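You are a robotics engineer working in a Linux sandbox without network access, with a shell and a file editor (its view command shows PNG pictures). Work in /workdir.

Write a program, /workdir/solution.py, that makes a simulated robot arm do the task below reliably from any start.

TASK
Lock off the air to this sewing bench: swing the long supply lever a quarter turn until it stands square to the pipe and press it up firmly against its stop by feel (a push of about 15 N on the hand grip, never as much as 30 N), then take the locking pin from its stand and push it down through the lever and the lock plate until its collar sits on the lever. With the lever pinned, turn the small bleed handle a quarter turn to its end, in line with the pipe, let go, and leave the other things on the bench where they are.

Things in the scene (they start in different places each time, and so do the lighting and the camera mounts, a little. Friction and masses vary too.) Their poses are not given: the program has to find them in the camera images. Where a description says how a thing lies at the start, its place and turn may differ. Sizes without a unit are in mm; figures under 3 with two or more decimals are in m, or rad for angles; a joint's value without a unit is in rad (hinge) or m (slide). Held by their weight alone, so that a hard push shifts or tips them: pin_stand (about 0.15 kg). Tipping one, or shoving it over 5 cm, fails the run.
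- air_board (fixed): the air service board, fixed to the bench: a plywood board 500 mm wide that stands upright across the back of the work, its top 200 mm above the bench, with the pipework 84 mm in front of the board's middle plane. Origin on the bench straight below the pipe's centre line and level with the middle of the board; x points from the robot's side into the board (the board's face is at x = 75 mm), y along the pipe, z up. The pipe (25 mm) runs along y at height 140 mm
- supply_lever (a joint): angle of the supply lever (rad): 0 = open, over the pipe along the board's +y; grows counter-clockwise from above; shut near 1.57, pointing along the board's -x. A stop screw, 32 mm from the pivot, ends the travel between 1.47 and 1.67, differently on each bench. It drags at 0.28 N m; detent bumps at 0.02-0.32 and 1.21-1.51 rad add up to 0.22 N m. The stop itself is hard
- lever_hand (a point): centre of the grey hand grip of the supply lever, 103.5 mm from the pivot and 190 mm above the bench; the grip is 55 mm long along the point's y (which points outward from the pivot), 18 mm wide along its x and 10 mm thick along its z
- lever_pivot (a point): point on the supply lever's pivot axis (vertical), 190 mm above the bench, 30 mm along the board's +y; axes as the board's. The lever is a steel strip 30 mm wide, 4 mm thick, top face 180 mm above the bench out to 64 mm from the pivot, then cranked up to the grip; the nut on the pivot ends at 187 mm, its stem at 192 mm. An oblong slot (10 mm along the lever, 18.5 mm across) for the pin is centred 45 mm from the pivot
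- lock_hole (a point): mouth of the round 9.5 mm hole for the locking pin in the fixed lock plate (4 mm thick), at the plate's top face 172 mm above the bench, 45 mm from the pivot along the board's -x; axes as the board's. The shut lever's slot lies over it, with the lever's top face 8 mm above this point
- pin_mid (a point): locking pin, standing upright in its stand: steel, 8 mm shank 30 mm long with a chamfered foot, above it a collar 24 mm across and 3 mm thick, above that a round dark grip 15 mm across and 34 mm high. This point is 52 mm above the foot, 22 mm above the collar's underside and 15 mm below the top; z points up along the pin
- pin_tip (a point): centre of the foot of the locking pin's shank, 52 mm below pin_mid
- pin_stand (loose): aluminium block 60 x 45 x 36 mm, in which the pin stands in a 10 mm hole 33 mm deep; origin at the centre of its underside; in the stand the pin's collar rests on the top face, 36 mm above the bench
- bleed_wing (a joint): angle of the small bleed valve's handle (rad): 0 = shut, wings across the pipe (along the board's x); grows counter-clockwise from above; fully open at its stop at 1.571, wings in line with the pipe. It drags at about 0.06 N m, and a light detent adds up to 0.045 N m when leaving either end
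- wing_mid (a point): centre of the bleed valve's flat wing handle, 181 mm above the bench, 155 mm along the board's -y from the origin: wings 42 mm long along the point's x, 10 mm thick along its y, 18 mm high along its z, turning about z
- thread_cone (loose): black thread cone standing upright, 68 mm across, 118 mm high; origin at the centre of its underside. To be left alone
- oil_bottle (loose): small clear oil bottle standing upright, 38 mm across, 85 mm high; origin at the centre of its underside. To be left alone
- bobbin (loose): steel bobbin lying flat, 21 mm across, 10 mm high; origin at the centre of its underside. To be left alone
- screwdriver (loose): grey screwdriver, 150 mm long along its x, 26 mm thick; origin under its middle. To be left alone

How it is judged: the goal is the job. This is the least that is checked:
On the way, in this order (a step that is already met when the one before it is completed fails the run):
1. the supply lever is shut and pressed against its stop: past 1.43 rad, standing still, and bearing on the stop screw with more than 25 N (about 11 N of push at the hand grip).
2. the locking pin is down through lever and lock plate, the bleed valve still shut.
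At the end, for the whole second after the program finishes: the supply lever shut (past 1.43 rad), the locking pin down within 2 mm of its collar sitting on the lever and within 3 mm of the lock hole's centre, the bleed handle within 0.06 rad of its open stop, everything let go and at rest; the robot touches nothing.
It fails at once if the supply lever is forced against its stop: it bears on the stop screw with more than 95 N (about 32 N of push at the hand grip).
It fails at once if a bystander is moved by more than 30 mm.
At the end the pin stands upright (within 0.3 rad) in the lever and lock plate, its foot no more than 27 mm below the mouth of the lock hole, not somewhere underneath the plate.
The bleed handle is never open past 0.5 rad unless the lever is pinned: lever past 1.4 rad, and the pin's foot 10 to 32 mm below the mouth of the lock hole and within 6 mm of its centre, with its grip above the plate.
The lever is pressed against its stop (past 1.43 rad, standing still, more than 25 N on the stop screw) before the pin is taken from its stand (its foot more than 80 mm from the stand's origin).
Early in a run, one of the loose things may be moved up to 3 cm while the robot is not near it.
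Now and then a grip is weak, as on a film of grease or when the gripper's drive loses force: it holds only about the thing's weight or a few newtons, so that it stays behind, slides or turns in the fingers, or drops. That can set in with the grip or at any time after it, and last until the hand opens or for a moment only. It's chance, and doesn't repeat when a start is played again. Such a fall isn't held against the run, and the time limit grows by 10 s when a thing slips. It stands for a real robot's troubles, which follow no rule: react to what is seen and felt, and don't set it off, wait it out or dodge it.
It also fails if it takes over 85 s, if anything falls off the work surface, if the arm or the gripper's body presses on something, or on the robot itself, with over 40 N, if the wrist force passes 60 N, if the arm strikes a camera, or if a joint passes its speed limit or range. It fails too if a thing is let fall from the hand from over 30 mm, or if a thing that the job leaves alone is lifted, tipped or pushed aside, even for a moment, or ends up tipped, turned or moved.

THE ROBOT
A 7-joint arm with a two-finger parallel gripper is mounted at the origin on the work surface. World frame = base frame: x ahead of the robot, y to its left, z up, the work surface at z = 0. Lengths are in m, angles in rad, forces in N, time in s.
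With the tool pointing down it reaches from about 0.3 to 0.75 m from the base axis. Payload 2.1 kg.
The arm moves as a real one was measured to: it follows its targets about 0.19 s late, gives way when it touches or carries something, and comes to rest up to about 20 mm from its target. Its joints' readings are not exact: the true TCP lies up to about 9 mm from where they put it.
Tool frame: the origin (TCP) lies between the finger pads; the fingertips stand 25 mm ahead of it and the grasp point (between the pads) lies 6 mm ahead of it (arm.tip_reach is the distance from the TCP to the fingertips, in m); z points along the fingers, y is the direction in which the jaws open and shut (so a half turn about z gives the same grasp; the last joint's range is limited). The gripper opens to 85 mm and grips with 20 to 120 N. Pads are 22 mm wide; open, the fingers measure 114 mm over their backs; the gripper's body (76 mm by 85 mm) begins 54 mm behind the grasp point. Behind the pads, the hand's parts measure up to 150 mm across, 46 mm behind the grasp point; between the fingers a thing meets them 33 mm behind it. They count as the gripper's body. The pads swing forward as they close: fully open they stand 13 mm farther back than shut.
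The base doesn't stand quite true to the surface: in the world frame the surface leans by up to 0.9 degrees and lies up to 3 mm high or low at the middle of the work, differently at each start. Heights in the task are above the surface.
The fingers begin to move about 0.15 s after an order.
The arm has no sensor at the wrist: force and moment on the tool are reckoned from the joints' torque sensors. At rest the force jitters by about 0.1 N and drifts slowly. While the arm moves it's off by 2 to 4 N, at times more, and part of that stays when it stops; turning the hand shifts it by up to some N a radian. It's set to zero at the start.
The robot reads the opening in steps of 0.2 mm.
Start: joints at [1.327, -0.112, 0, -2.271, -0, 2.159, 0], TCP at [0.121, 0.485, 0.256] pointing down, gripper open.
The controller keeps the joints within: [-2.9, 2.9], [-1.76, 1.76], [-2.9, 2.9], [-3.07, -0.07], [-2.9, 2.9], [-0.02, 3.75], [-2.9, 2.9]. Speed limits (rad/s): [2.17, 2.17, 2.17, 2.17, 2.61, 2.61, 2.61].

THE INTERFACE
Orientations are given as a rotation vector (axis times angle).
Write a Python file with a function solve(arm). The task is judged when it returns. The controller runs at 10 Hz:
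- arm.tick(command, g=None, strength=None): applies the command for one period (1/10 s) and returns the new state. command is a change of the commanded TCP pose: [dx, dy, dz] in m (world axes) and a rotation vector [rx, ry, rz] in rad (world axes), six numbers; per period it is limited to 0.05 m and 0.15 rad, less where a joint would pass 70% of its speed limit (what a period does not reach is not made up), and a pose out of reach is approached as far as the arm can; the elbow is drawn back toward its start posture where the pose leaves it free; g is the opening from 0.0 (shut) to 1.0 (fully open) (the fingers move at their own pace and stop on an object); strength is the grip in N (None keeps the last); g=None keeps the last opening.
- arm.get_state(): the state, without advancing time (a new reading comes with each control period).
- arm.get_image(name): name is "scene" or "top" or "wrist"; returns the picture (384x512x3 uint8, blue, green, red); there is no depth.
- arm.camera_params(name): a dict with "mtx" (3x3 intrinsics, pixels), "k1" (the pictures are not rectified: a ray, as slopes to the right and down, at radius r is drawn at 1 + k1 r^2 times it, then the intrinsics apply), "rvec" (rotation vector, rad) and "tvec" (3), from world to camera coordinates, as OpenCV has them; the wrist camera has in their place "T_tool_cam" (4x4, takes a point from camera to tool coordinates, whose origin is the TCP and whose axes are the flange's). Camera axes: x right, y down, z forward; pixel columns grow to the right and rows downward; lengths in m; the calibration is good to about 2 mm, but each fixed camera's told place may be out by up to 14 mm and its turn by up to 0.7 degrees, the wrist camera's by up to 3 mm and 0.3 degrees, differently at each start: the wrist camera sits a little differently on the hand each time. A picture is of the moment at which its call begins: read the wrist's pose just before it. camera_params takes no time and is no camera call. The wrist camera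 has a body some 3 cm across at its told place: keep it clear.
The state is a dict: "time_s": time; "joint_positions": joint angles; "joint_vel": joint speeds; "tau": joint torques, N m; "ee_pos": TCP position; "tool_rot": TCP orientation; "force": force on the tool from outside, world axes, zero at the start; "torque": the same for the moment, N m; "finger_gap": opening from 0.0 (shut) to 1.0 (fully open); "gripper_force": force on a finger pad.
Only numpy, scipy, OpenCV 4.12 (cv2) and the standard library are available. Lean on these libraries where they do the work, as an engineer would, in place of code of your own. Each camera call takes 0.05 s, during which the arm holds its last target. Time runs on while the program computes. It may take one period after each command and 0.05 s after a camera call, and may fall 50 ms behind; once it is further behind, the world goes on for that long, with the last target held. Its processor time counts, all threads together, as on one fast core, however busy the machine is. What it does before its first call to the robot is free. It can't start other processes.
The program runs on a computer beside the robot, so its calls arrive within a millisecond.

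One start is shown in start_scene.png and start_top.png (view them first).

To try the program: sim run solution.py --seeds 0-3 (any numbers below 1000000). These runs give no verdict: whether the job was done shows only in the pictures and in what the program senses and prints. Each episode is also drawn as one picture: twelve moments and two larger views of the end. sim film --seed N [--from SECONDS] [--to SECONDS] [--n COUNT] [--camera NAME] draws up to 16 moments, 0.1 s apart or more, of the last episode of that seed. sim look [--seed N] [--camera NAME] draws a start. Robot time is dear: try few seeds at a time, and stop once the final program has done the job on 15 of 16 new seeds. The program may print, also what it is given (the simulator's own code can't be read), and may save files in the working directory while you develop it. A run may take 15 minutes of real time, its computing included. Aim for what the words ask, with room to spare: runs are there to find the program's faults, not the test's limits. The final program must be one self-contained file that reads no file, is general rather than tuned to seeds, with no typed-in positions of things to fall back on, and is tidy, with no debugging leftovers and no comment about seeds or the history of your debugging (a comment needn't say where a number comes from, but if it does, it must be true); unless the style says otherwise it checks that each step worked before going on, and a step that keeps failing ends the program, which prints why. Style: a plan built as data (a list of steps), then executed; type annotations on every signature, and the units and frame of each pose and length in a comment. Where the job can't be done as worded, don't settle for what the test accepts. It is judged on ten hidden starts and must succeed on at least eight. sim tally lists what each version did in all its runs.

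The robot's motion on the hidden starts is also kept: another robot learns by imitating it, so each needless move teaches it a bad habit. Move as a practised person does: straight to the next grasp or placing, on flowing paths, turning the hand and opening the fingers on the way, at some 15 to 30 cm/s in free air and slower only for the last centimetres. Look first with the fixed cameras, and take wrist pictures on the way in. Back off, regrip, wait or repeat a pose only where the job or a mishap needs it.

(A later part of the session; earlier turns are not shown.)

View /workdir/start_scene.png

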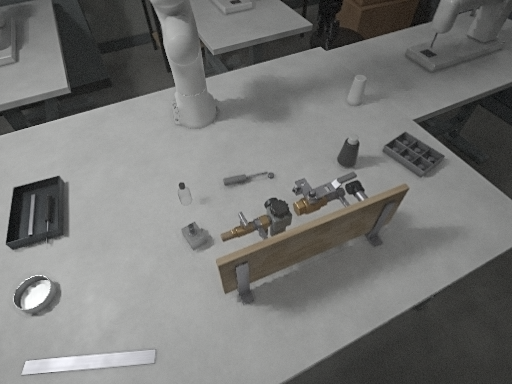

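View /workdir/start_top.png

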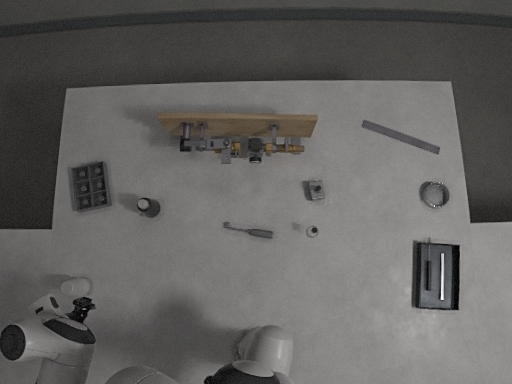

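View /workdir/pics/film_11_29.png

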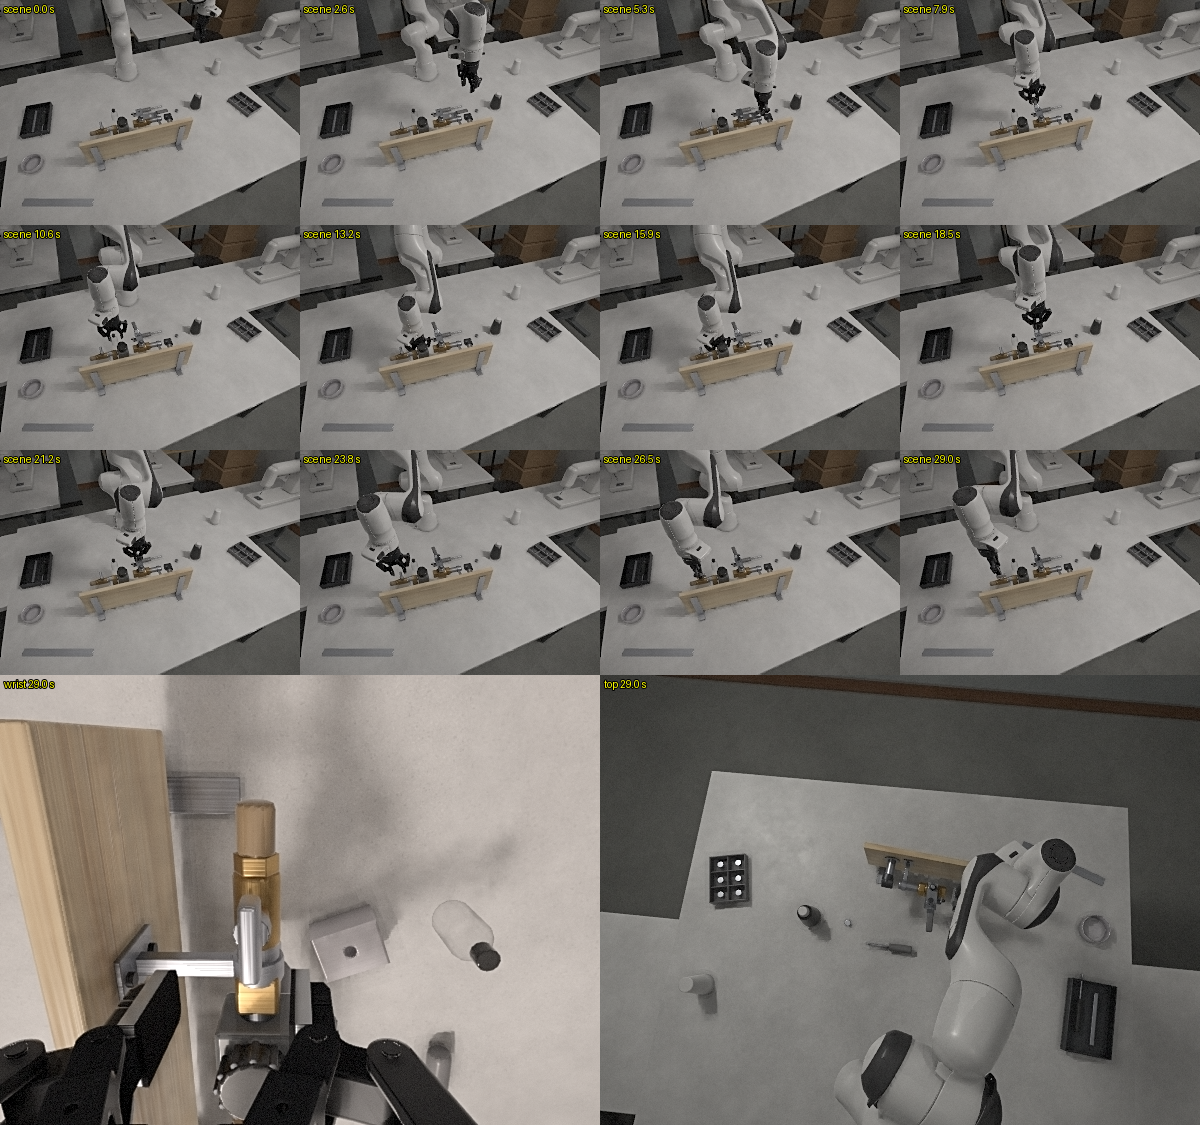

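```bash
cd /workdir; sed -n 1,520p solution.py
```

```bash
cd /workdir; sed -n 520,1100p solution.py
```

```bash
cd /workdir; cat dev/run.py dev/show.py; cat dev/t15.py dev/fake.py; sim tally; ls . dev data | head -120
```

```text
"""Lock off the air to the sewing bench: shut the supply lever, pin it, open the bleed valve.

Lengths are in m, angles in rad, forces in N and times in s unless a comment says mm.
Frames: "world" is the robot's base frame as its joint readings give it; "board" and "tool" are as
in the task; "pin" has its origin at the pin's foot and z up along it. A "pose" is a 4x4 matrix;
a "stance" is the tool's [x, y, z, yaw, pitch, roll] in the world, all angles zero pointing down.

The fixed cameras say roughly where things are. On each way in, the outlines of the modelled
parts are fitted to wrist pictures, and the goal of the running move follows the fit.
"""
from __future__ import annotations

import itertools
from collections import Counter
from dataclasses import dataclass
from typing import Any, Callable, Optional, Sequence

import cv2
import numpy as np
from scipy.ndimage import maximum_filter
from scipy.spatial.transform import Rotation

Array = np.ndarray
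Goal = Callable[[], Array]  # gives the stance to make for, from the latest estimates
MM = 1e-3
UP = np.array([0.0, 0.0, 1.0])

cv2.setNumThreads(1)


class StepFailed(Exception):
    """A step's check did not hold."""


class GiveUp(StepFailed):
    """A step failed in a way that another try cannot mend."""


# ---------------------------------------------------------------- geometry

def transform(shift: Any = (0, 0, 0), turn: Any = (0, 0, 0)) -> Array:
    """Pose from a shift (m) and a rotation vector (rad), both in the parent frame."""
    pose = np.eye(4)
    pose[:3, :3] = cv2.Rodrigues(np.array(turn, float))[0]
    pose[:3, 3] = shift
    return pose


def apply(pose: Array, points: Any) -> Array:
    """Points (m) taken from a pose's own frame to its parent frame."""
    return np.asarray(points) @ pose[:3, :3].T + pose[:3, 3]


def attitude(stance: Array) -> Rotation:
    """The tool's orientation in the world at a stance."""
    return Rotation.from_euler("ZYX", stance[3:] + [0, 0, np.pi])


def pose_of(stance: Array) -> Array:
    """The tool's pose in the world at a stance."""
    return transform(stance[:3], attitude(stance).as_rotvec())


def raised(stance: Array, height: float) -> Array:
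    """The stance moved up by a height (m)."""
    return stance + [0, 0, height, 0, 0, 0]


def box(x: Sequence[float], y: Sequence[float], z: Sequence[float], fillet: float = 0.0) -> Array:
    """Corners (m) of a box given by its extents and edge radius (mm)."""
    corners = np.array(list(itertools.product(x, y, z)), float)
    if fillet:
        outward = np.sign(corners - corners.mean(0))
        ways = np.array(list(itertools.product((0, 1), repeat=3))[1:])
        ways = ways / np.linalg.norm(ways, axis=1, keepdims=True)
        corners = (corners[:, None] + fillet * outward[:, None] * (ways - 1)).reshape(-1, 3)
    return corners * MM


def cylinder(axis: int, centre: Sequence[float], radius: float, ends: Sequence[float], sides: int = 32) -> Array:
    """Rim points (m) of a cylinder along an axis; centre holds the other two coordinates (all mm)."""
    angle = np.linspace(0, 2 * np.pi, sides, endpoint=False)
    ring = np.c_[np.cos(angle), np.sin(angle)] * radius + centre
    return np.vstack([np.insert(ring, axis, end, axis=1) for end in ends]) * MM


# ---------------------------------------------------------------- the things

@dataclass(frozen=True)
class Part:
    """A convex piece of a thing, whose outline is looked for in pictures."""
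    name: str
    cloud: Array         # corner points, m, in the frame of the part's body
    body: int = 0        # which of the thing's rigid bodies carries it
    weight: float = 1.0  # trust in its outline; 0 for a part that only hides others
    solid: bool = True   # False for an opening or a face, which hides nothing


LEVER_TOP = 0.180                         # m, board z of the lever strip's top face
PIVOT = np.array([0.0, 0.030, 0.0])       # m, board frame: foot of the lever's axis
WING_AXIS = np.array([0.0, -0.155, 0.0])  # m, board frame: foot of the bleed handle's axis
SEAT = np.array([-0.045, 0.030, 0.150])   # m, board frame: the pin's foot when its collar sits on the lever
SHANK = 0.030                             # m, from the pin's foot to its collar
LEVER_ARM = 0.1035                        # m, from the pivot to the middle of the hand grip
LEVER, WING = 1, 2                        # body numbers; the board itself is 0
YAW, LEVER_ANGLE, WING_ANGLE = 5, 6, 7    # places in the board's state

# Sizes in mm, in the frame of each part's body, upper parts first. Those that the task
# does not give were measured in wrist pictures.
PLANK = Part("plank", box((75, 93), (-250, 250), (38, 200)), weight=0.4)
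BOARD_PARTS = (
    Part("grip", box((-9, 9), (78, 131.4), (185, 195), fillet=3), LEVER),
    Part("stem", cylinder(2, (0, 0), 6, (192,)), LEVER, weight=0.5),
    Part("nut", cylinder(2, (0, 0), 10, (180, 187)), LEVER, weight=0),
    Part("crank", np.vstack([box((-15, 15), (64,), (176, 180)), box((-12, 12), (78,), (188, 192))]), LEVER, 0),
    Part("slot", box((-9.25, 9.25), (40, 50), (180,)), LEVER, weight=2, solid=False),
    Part("strip", box((-15, 15), (4, 64), (176, 180)), LEVER),
    Part("wing", box((-21.5, 21.5), (-5, 5), (172, 190), fillet=4), WING),
    Part("knob", cylinder(2, (-1, -61.5), 21, (165, 183)), weight=0.15),
    Part("stop", box((-42, -22), (-5, 18), (168, 184)), weight=0),
    Part("hole", cylinder(2, (-45, 30), 4.75, (172,)), weight=2, solid=False),
    Part("plate", box((-62, 18), (15, 45), (168, 172))),
    Part("gauge", cylinder(0, (-60.2, 140.3), 19.3, (-47, -35)), weight=0.5),
    Part("valve", cylinder(1, (0, 140), 20.3, (-10.2, 70.2), sides=6), weight=0.5),
    Part("elbow", cylinder(1, (0, 140), 16, (150, 182.4)), weight=0.5),
    Part("pipe", cylinder(1, (0, 140), 16, (-187, 175)), weight=0),
    Part("nozzle", cylinder(1, (0, 140), 10, (-214.3, -183))),
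    PLANK,
)
PIN_PARTS = (  # the grip is split at its two bright rings
    Part("pin", np.vstack([cylinder(2, (0, 0), 7.4, (62.2, 65.5)), cylinder(2, (0, 0), 6.3, (67,))])),
    Part("pin", cylinder(2, (0, 0), 7.4, (39.5, 60))),
    Part("pin", cylinder(2, (0, 0), 7.4, (33.5, 38))),
    Part("pin", cylinder(2, (0, 0), 11.9, (30, 33))),
    Part("shank", np.vstack([cylinder(2, (0, 0), 4, (1.5, 30)), cylinder(2, (0, 0), 2.5, (0,))]), weight=3),
)
STAND_PARTS = (*PIN_PARTS[:-1], Part("stand", box((-30.3, 30.3), (-22.6, 22.6), (-6, 30), fillet=1), 1, 0.5))
PAD_PARTS = tuple(  # tool frame, fingers fully open
    Part(part.name, part.cloud * [1, side, 1], weight=part.weight) for side in (1, -1) for part in (
        Part("pad side", np.vstack([box((-10.8,), (44.4, 49), (-27.7, 5.7)), box((-8.8,), (44.4, 49), (9.5,))])),
        Part("finger", box((-9, 11), (47, 60), (-40, 5)), weight=0),
        Part("knuckle", box((-20, 20), (30, 60), (-50, -30)), weight=0),
        Part("pad", box((-8.8, 10.8), (42.5, 48), (-27, 9.5)))))

# What the hand must keep clear of with the lever shut: boxes in the board frame, mm.
OBSTACLES = (
    box((75, 93), (-250, 250), (0, 200)), box((-22, 75), (-216, 185), (118, 192)),
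    box((-30, 30), (-115, -35), (40, 186)), box((-49, 0), (-81, -40), (120, 162)),
    box((-63, 0), (-10, 46), (166, 186)), box((-132, 0), (10, 50), (175, 196)),
)
# The hand's surface with the fingers half open, camera included: tool frame, m.
HAND_POINTS = np.vstack([
    box((-11, 11), (-35, 0, 35), (24, 0)), box((-20, 0, 20), (-68, -35, 35, 68), (-25, -50)),
    box((-38, 0, 38), (-43, -20, 0, 20, 43), (-48, -70, -95, -120, -148)),
    box((-97, -62), (-42, -7), (-100, -136))])


def place_board(state: Array) -> list[Array]:
    """World poses of board, lever and wing.

    The state is the world place (m) of the point at the lever's level over the board's origin,
    the lean about world x and y, the yaw, the lever's angle and the wing's angle (rad).
    """
    board = transform(state[:3], (state[3], state[4], 0)) @ transform(-LEVER_TOP * UP, state[YAW] * UP)
    return [board, board @ transform(PIVOT, state[LEVER_ANGLE] * UP),
            board @ transform(WING_AXIS, state[WING_ANGLE] * UP)]


def place_stand(state: Array) -> list[Array]:
    """World poses of pin and stand, from the pin's foot (m, world), the stand's yaw (rad) and their play (m)."""
    return [transform(state[:3]), transform(state[:3] + [state[4], state[5], 0], state[3] * UP)]


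def place_held_pin(state: Array) -> list[Array]:
    """Pose of the held pin in the tool frame, from the middle of its grip (m) and its pitch and roll (rad)."""
    return [pose_of(np.r_[state[:3], 0, state[3:]]) @ transform(-0.050 * UP)]


def place_pads(state: Array) -> list[Array]:
    """Shift (m, tool frame) at which the pads appear to the camera as it was told to sit."""
    return [transform(state)]


def finger_covers(tool: Array, gap: float) -> list[Array]:
    """Point clouds (m, in the tool pose's parent frame) that enclose the fingers at a gap (m)."""
    half, tip = gap / 2 / MM, 24 - 13 * (gap / 0.085) ** 2.5  # mm, tool frame
    finger = (box((-11, 11), (half - 1, half + 14), (tip - 40, tip)),
              np.vstack([box((-15, 15), (half, half + 34), (tip - 45, tip - 36)),
                         box((-21, 21), (half * 0.5 - 2, 70), (-60, -50))]))
    return [apply(tool, cloud * [1, side, 1]) for cloud in finger for side in (1, -1)]


def clearance(board: Array, start: Array, end: Array, points: Array) -> float:
    """Least distance (m) between tool-frame points and the board's parts along a straight move between stances."""
    swept = np.vstack([apply(pose_of(stance), points) for stance in np.linspace(start, end, 8)])
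    local = apply(np.linalg.inv(board), swept)
    return min(np.linalg.norm(local - np.clip(local, block[0], block[-1]), axis=1).min() for block in OBSTACLES)


# ---------------------------------------------------------------- seeing

EDGE_NOISE = 1.5  # px, allowed for each outline point


class View:
    """A picture with its camera's lens and pose; points are in that pose's parent frame (m)."""

    def __init__(self, image: Array, mtx: Array, k1: float, pose: Array) -> None:
        self.image, self.mtx, self.k1, self.pose = image, np.array(mtx), k1, pose
        blue, green, red = cv2.split(cv2.GaussianBlur(image.astype(np.float32), (0, 0), 0.7))
        grey = (blue + green + red) / 3 + 25
        self.light, self.warmth = np.log(grey), (red - blue) / grey
        self.channels = cv2.merge([self.light, self.warmth])

    def shrunk(self, scale: float) -> View:
        """The same view with its picture scaled down."""
        image = cv2.resize(self.image, None, fx=scale, fy=scale, interpolation=cv2.INTER_AREA)
        half = (scale - 1) / 2
        return View(image, np.array([[scale, 0, half], [0, scale, half], [0, 0, 1]]) @ self.mtx, self.k1, self.pose)

    def project(self, points: Array) -> Array:
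        """Pixels of points (m)."""
        local = (points - self.pose[:3, 3]) @ self.pose[:3, :3]
        slope = local[..., :2] / np.maximum(local[..., 2:], 0.01)
        radius2 = np.minimum((slope ** 2).sum(-1, keepdims=True), 2.0)
        return slope * (1 + self.k1 * radius2) * self.mtx[0, 0] + self.mtx[:2, 2]

    def on_level(self, pixels: Array, height: float) -> Array:
        """Points (m) where the pixels' rays meet the level z = height (m)."""
        slope = cv2.undistortPoints(np.asarray(pixels, float).reshape(-1, 1, 2), self.mtx,
                                    np.array([self.k1, 0, 0, 0])).reshape(-1, 2)
        rays = np.c_[slope, np.ones(len(slope))] @ self.pose[:3, :3].T
        return self.pose[:3, 3] + rays * (height - self.pose[2, 3]) / rays[:, 2:]

    def mask(self, clouds: Sequence[Array]) -> Array:
        """A picture that is 1 where convex point clouds (m) appear."""
        mask = np.zeros(self.light.shape, np.uint8)
        for cloud in clouds:
            paint(mask, self.project(cloud))
        return mask


def paint(mask: Array, pixels: Array) -> None:
    """Set a mask to 1 over the convex hull of some pixels and a narrow margin round it."""
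    hull = cv2.convexHull(pixels.round().astype(np.int32))
    cv2.fillConvexPoly(mask, hull, 1)
    cv2.polylines(mask, [hull], True, 1, 4)


def sample(image: Array, pixels: Array) -> Array:
    """Image values at an array of pixels."""
    values = cv2.remap(image, pixels.astype(np.float32).reshape(-1, *pixels.shape[-2:]), None,
                       cv2.INTER_LINEAR, borderMode=cv2.BORDER_REPLICATE)
    return values.reshape(pixels.shape[:-1] + image.shape[2:])


@dataclass
class Outline:
    """Points on the visible outlines of a thing's parts."""
    points: Array   # m, each in its body's frame
    bodies: Array
    names: Array
    weights: Array
    pixels: Array
    normals: Array  # unit, in the picture

    def placed(self, poses: Sequence[Array]) -> Array:
        """The points (m) in the parent frame of the given body poses."""
        each = np.array(poses)[self.bodies]
        return np.einsum("nij,nj->ni", each[:, :3, :3], self.points) + each[:, :3, 3]


def outline(view: View, parts: Sequence[Part], poses: Sequence[Array], covers: Sequence[Array],
            spacing: float) -> Outline:
    """Sample the parts' outlines at a spacing (px); covers (point clouds, m) and earlier parts hide later ones."""
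    hidden = view.mask(covers)
    hidden[:4] = hidden[-4:] = hidden[:, :4] = hidden[:, -4:] = 1
    found = []
    for part in parts:
        pixels = view.project(apply(poses[part.body], part.cloud))
        hull = cv2.convexHull(pixels.astype(np.float32), returnPoints=False)[:, 0]
        ring = np.r_[hull, hull[0]]
        sides = np.diff(pixels[ring], axis=0)
        lengths = np.linalg.norm(sides, axis=1) + 1e-9
        run = np.r_[0, np.cumsum(lengths)]
        at = np.arange(spacing / 2, run[-1], max(spacing, run[-1] / 250))
        side = np.searchsorted(run, at) - 1
        share = ((at - run[side]) / lengths[side])[:, None]
        points = part.cloud[ring[side]] * (1 - share) + part.cloud[ring[side + 1]] * share
        seen = view.project(apply(poses[part.body], points))
        column, row = np.clip(seen.round(), 0, np.array(hidden.shape[::-1]) - 1).astype(int).T
        keep = (hidden[row, column] == 0) & (part.weight > 0)
        normals = (sides / lengths[:, None])[side][:, ::-1] * [1, -1]
        labels = [np.full(keep.sum(), label) for label in (part.body, part.name, part.weight)]
        found.append((points[keep], *labels, seen[keep], normals[keep]))
        if part.solid:
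            paint(hidden, pixels)
    return Outline(*map(np.concatenate, zip(*found)))


def nearest_edges(view: View, line: Outline, reach: int) -> tuple[Array, Array]:
    """For each outline point the offset (px) of the likeliest edge along its normal, and its clarity (0..1)."""
    across = line.pixels[:, None] + np.arange(-reach - 1.5, reach + 2)[:, None] * line.normals[:, None]
    along = 1.3 * line.normals[:, None, ::-1] * [1, -1]
    values = np.mean([sample(view.channels, across + k * along) for k in (-1, 0, 1)], axis=0)
    grey = np.exp(values[..., 0])
    strength = np.hypot(np.diff(grey), np.diff(grey * values[..., 1])) / grey.mean(1, keepdims=True)
    before, here, after = strength[:, :-2], strength[:, 1:-1], strength[:, 2:]
    offsets = np.arange(-reach, reach + 1)
    merit = np.sqrt(here) * (here >= before) * (here >= after) * np.exp(-(offsets / (1.2 * reach)) ** 2)
    best = np.arange(len(merit)), merit.argmax(1)
    bend = np.maximum(2 * here[best] - before[best] - after[best], 1e-6)
    fraction = np.clip((after[best] - before[best]) / (2 * bend), -0.5, 0.5)
    return offsets[best[1]] + fraction, np.clip((here[best] - 0.012) / 0.03, 0, 1) * (merit[best] > 0)


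@dataclass
class Match:
    """The result of fitting a thing to one picture."""
    state: Array
    spread: Array
    line: Outline
    hits: Array  # whether an edge was found at each outline point

    def share(self, *names: str) -> float:
        """Share of the outline (of the named parts, or of all) that lies on edges."""
        weights = self.line.weights * (np.isin(self.line.names, names) if names else 1)
        return float(weights @ self.hits / weights.sum()) if np.count_nonzero(weights) >= 8 else 0.0


@dataclass
class Thing:
    """A modelled thing and the running estimate of where it is."""
    parts: Sequence[Part]
    place: Callable[[Array], list[Array]]  # state -> pose of each body
    state: Array                           # x, y, z (m), then angles (rad)
    spread: Array                          # standard deviation of each state value
    sightings: int = 0

    def poses(self) -> list[Array]:
        """The estimated pose of each body."""
        return self.place(self.state)

    def search(self, view: View, covers: Sequence[Array], span: Sequence[float], step: float,
               start: Optional[Array] = None) -> Array:
        """The state shifted within +-span (m, in x, y and z) to where the outline best lies on edges."""
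        state = self.state if start is None else start
        line = outline(view, self.parts, self.place(state), covers, spacing=7.0)
        if len(line.points) < 8:
            return state
        points = line.placed(self.place(state))
        smooth = cv2.GaussianBlur(view.channels, (0, 0), 1.3)
        slopes = np.dstack([cv2.Sobel(smooth, cv2.CV_32F, 1, 0), cv2.Sobel(smooth, cv2.CV_32F, 0, 1)]) / 8
        axes = [np.arange(-round(half / pace), round(half / pace) + 1) * pace
                for half, pace in zip(span, (step, step, 3 * step))]
        shifts = np.stack(np.meshgrid(*axes), -1).reshape(-1, 3).astype(np.float32)
        motion = np.array([view.project(points + MM * axis) - line.pixels for axis in np.eye(3)], np.float32) / MM
        found = sample(slopes, np.tensordot(shifts, motion, 1) + line.pixels.astype(np.float32))
        nx, ny = line.normals.T.astype(np.float32)
        across = np.abs(found[..., 0] * nx + found[..., 2] * ny) + np.abs(found[..., 1] * nx + found[..., 3] * ny)
        along = np.abs(found[..., 2] * nx - found[..., 0] * ny)
        scores = np.clip((across - along) / 0.025, 0, 1) @ line.weights
        return state + np.r_[shifts[scores.argmax()], np.zeros(len(state) - 3)]

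    def fit(self, view: View, covers: Sequence[Array], reaches: Sequence[int] = (5, 3, 2),
            start: Optional[Array] = None) -> Match:
        """Robust fit of the outline to edges sought within ever smaller reaches (px), the estimate as its prior."""
        state = self.state if start is None else start
        for reach in reaches:
            line = outline(view, self.parts, self.place(state), covers, spacing=3.5)
            if len(line.points) < 8:
                return Match(self.state, self.spread, line, np.zeros(len(line.points), bool))
            misses, clarity = nearest_edges(view, line, reach)
            moved = [view.project(line.placed(self.place(state + nudge))) for nudge in 1e-5 * np.eye(len(state))]
            motion = ((moved - line.pixels) * line.normals).sum(2).T / 1e-5 * self.spread
            offsets = misses + motion @ ((state - self.state) / self.spread)
            for _ in range(5):
                weights = line.weights * clarity / (EDGE_NOISE * (1 + (misses / (0.4 * reach)) ** 2)) ** 2
                covariance = np.linalg.inv(motion.T @ (motion * weights[:, None]) + np.eye(len(state)))
                change = covariance @ motion.T @ (weights * offsets)
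                misses = offsets - motion @ change
            state = self.state + change * self.spread
        return Match(state, self.spread * np.sqrt(np.diag(covariance)), line,
                     (np.abs(misses) < 1.2) & (clarity > 0.3))

    def accept(self, match: Match, drift: Any) -> None:
        """Take a fit as the estimate, allowing each value a drift (m, rad) until the next picture."""
        self.state, self.spread = match.state, np.hypot(match.spread, drift)
        self.sightings += 1


def find_board(top: View, scene: View) -> tuple[Array, Array]:
    """The board's state as the top and the scene camera see it, found by the plywood's colour."""
    work = top.mask([box((250, 800), (-500, 500), (0, 200))])  # mm, world: what the arm reaches ahead
    bench, warmest = np.percentile(top.warmth[work > 0], (50, 98.5))
    wood = cv2.morphologyEx(work & (top.warmth > (bench + warmest) / 2), cv2.MORPH_OPEN, np.ones((3, 3), np.uint8))
    count, labels, stats, _ = cv2.connectedComponentsWithStats(wood)
    if count < 2:
        raise StepFailed("no plywood in the top picture")
    points = top.on_level(np.argwhere(labels == 1 + stats[1:, cv2.CC_STAT_AREA].argmax())[:, ::-1], 0.2)
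    corners = cv2.boxPoints(cv2.minAreaRect(points[:, :2].astype(np.float32)))
    side = max(np.diff(corners[:3], axis=0), key=np.linalg.norm)
    yaw = np.arctan(-side[0] / side[1])
    local = apply(transform(turn=-yaw * UP), points)
    origin = [local[:, 0].max() - 0.092, (local[:, 1].max() + local[:, 1].min()) / 2, LEVER_TOP]
    plank = Thing([PLANK], place_board, np.r_[apply(transform(turn=yaw * UP), origin), 0, 0, yaw, 0.03, 0],
                  np.array([0.05, 0.05, 1e-4, 1e-4, 1e-4, 0.05, 1e-4, 1e-4]))
    above, aside = (plank.fit(view, [], start=plank.search(view, [], (span, span, 0), 0.004))
                    for view, span in ((top, 0.03), (scene, 0.06)))
    if above.share() < 0.4:
        raise StepFailed("the plywood in the top picture does not have the board's shape")
    return above.state, aside.state if aside.share() > 0.5 else above.state


def find_stands(view: View, allowed: Array, bench: float) -> list[Array]:
    """States of likely pin stands, best first: a dark spot on an even, stand-sized rectangle.

    The view has about 3 mm to the pixel; allowed masks it; bench is the bench's world z (m).
    """
    spots = cv2.GaussianBlur(view.light, (0, 0), 3.0) - cv2.GaussianBlur(view.light, (0, 0), 1.3)
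    peaks = np.argwhere((spots == maximum_filter(spots, 5)) & (spots > 0.03) & (allowed > 0))
    yaws = np.arange(0, np.pi, np.pi / 16)
    turns = Rotation.from_rotvec(np.outer(yaws, UP)).as_matrix()
    shifts = box(range(-4, 5, 2), range(-4, 5, 2), (0,))
    circle = cylinder(2, (0, 0), 1, (0,), sides=16)
    face = box(range(-24, 25, 8), range(-16, 17, 8), (0,))
    face = face[np.linalg.norm(face, axis=1) > 0.017]
    along = np.linspace(-0.75, 0.75, 6)
    rims = [[box((a,), b * along, (0,)), box((-a,), b * along, (0,)),
             box(a * along, (b,), (0,)), box(a * along, (-b,), (0,))] for a, b in ((27, 19.5), (33, 25.5))]
    rims = np.einsum("yij,rskj->ryski", turns, rims)  # inside or outside, yaw, side, point
    found = []
    for row, column in peaks:
        centre = view.on_level([column, row], bench + 0.062)[0] - 0.026 * UP
        spot = view.light[row, column]
        near, far = sample(view.light, view.project(centre + np.array([18 * circle, 70 * circle])))
        gloom = max(np.percentile(far, 70) - np.percentile(near, 30), 0.0)
        if np.percentile(near, 10) - spot < 0.12 or gloom > 0.65:
            continue
        values = sample(view.channels, view.project(centre + shifts[:, None, None, None, None] + rims))
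        steps = values[:, 1] - values[:, 0]
        edges = np.linalg.norm(steps.mean(-2) * [1, 2], axis=-1) - 0.7 * steps[..., 0].std(-1)
        edges = np.sort(np.clip(edges, 0, 0.12))[..., :3].mean(-1)
        shift, turn = np.unravel_index(edges.argmax(), edges.shape)
        centre = centre + shifts[shift]
        low, middle, high = np.percentile(sample(view.light, view.project(centre + face @ turns[turn].T)), (15, 50, 95))
        contrast = max(middle - spot, 0.01)
        score = edges.max() * min(contrast, 0.4) / (1 + (2 * (high - low) / contrast) ** 2) / (1 + (2 * gloom) ** 4)
        found.append((score, np.r_[centre - SHANK * UP, yaws[turn], 0, 0]))
    return [state for _, state in sorted(found, key=lambda item: -item[0])]


# ---------------------------------------------------------------- moving

TICK = 0.1       # s, the controller's period
BLEND = 0.4      # s, over which a path's corners are rounded
FAST = 0.26      # m/s, in free air
NEAR = 0.11      # m/s, on the last centimetres
TURN_RATE = 1.2  # rad/s
FULL_GAP = 0.085  # m, the fingers fully open

# The arm's links as modified Denavit-Hartenberg rows (a and d in m, alpha in rad), and the
# stiffness and friction of its joint servos, fitted to logged moves.
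LINKS = ((0, 0.333, 0), (0, 0, -np.pi / 2), (0, 0.316, np.pi / 2), (0.0825, 0, np.pi / 2),
         (-0.0825, 0.384, -np.pi / 2), (0, 0, np.pi / 2), (0.088, 0, np.pi / 2))
JOINT_STIFFNESS = np.diag([70.0, 52, 82, 36, 52, 54, 16])     # N m/rad
TOOL_STIFFNESS = np.diag([400.0, 400, 400, 13, 13, 13])       # N/m, N m/rad
FRICTION = np.array([0.55, 1.3, 0.62, 1.2, 0.85, 1.8, 0.56])  # N m
BIAS = np.array([0, 0.27, 0, 0.52, 0, 0.38, -0.07])           # N m
SAG = 1.9                                                     # N, downward at the TCP


def jacobian(joints: Array, tcp: Array) -> Array:
    """The 6x7 world-frame Jacobian at the TCP (m, world)."""
    frame, columns = np.eye(4), []
    for (a, d, alpha), angle in zip(LINKS, joints):
        frame = frame @ transform((a, 0, 0), (alpha, 0, 0)) @ transform(d * UP, angle * UP)
        columns.append(np.r_[np.cross(frame[:3, 2], tcp - frame[:3, 3]), frame[:3, 2]])
    return np.array(columns).T


class Hand:
    """Leads the tool along rounded paths, making up for the friction in the arm's joints."""

    def __init__(self, arm: Any) -> None:
        self.arm = arm
        self.state = arm.get_state()
        self.sent = self.state["ee_pos"].copy(), Rotation.from_rotvec(self.state["tool_rot"])
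        self.effort = np.zeros(7)  # N m, added for joints that stay stuck
        self.opening, self.strength = FULL_GAP, 40.0
        self.lens = arm.camera_params("wrist")
        self.camera = np.array(self.lens["T_tool_cam"])  # pose in the tool frame
        self.halt()

    def stance(self) -> Array:
        """Where the tool is."""
        down = Rotation.from_rotvec(self.state["tool_rot"]) * Rotation.from_rotvec([np.pi, 0, 0])
        return np.r_[self.state["ee_pos"], down.as_euler("ZYX")]

    def pose(self) -> Array:
        """The tool's pose in the world."""
        return transform(self.state["ee_pos"], self.state["tool_rot"])

    def gap(self) -> float:
        """The gap between the fingers (m)."""
        return self.state["finger_gap"] * FULL_GAP

    def halt(self) -> None:
        """Drop the rest of the path and aim at where the tool is."""
        self.aim = self.target = self.stance()
        self.period = TICK
        self.trail = [(self.aim, BLEND)]

    def photo(self) -> View:
        """A wrist picture, placed in the world; to be taken straight after a period."""
        self.period = 1.5 * TICK
        return View(self.arm.get_image("wrist"), self.lens["mtx"], self.lens["k1"], self.pose() @ self.camera)

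    def fixed_photo(self, name: str) -> View:
        """A fixed camera's picture, placed in the world."""
```

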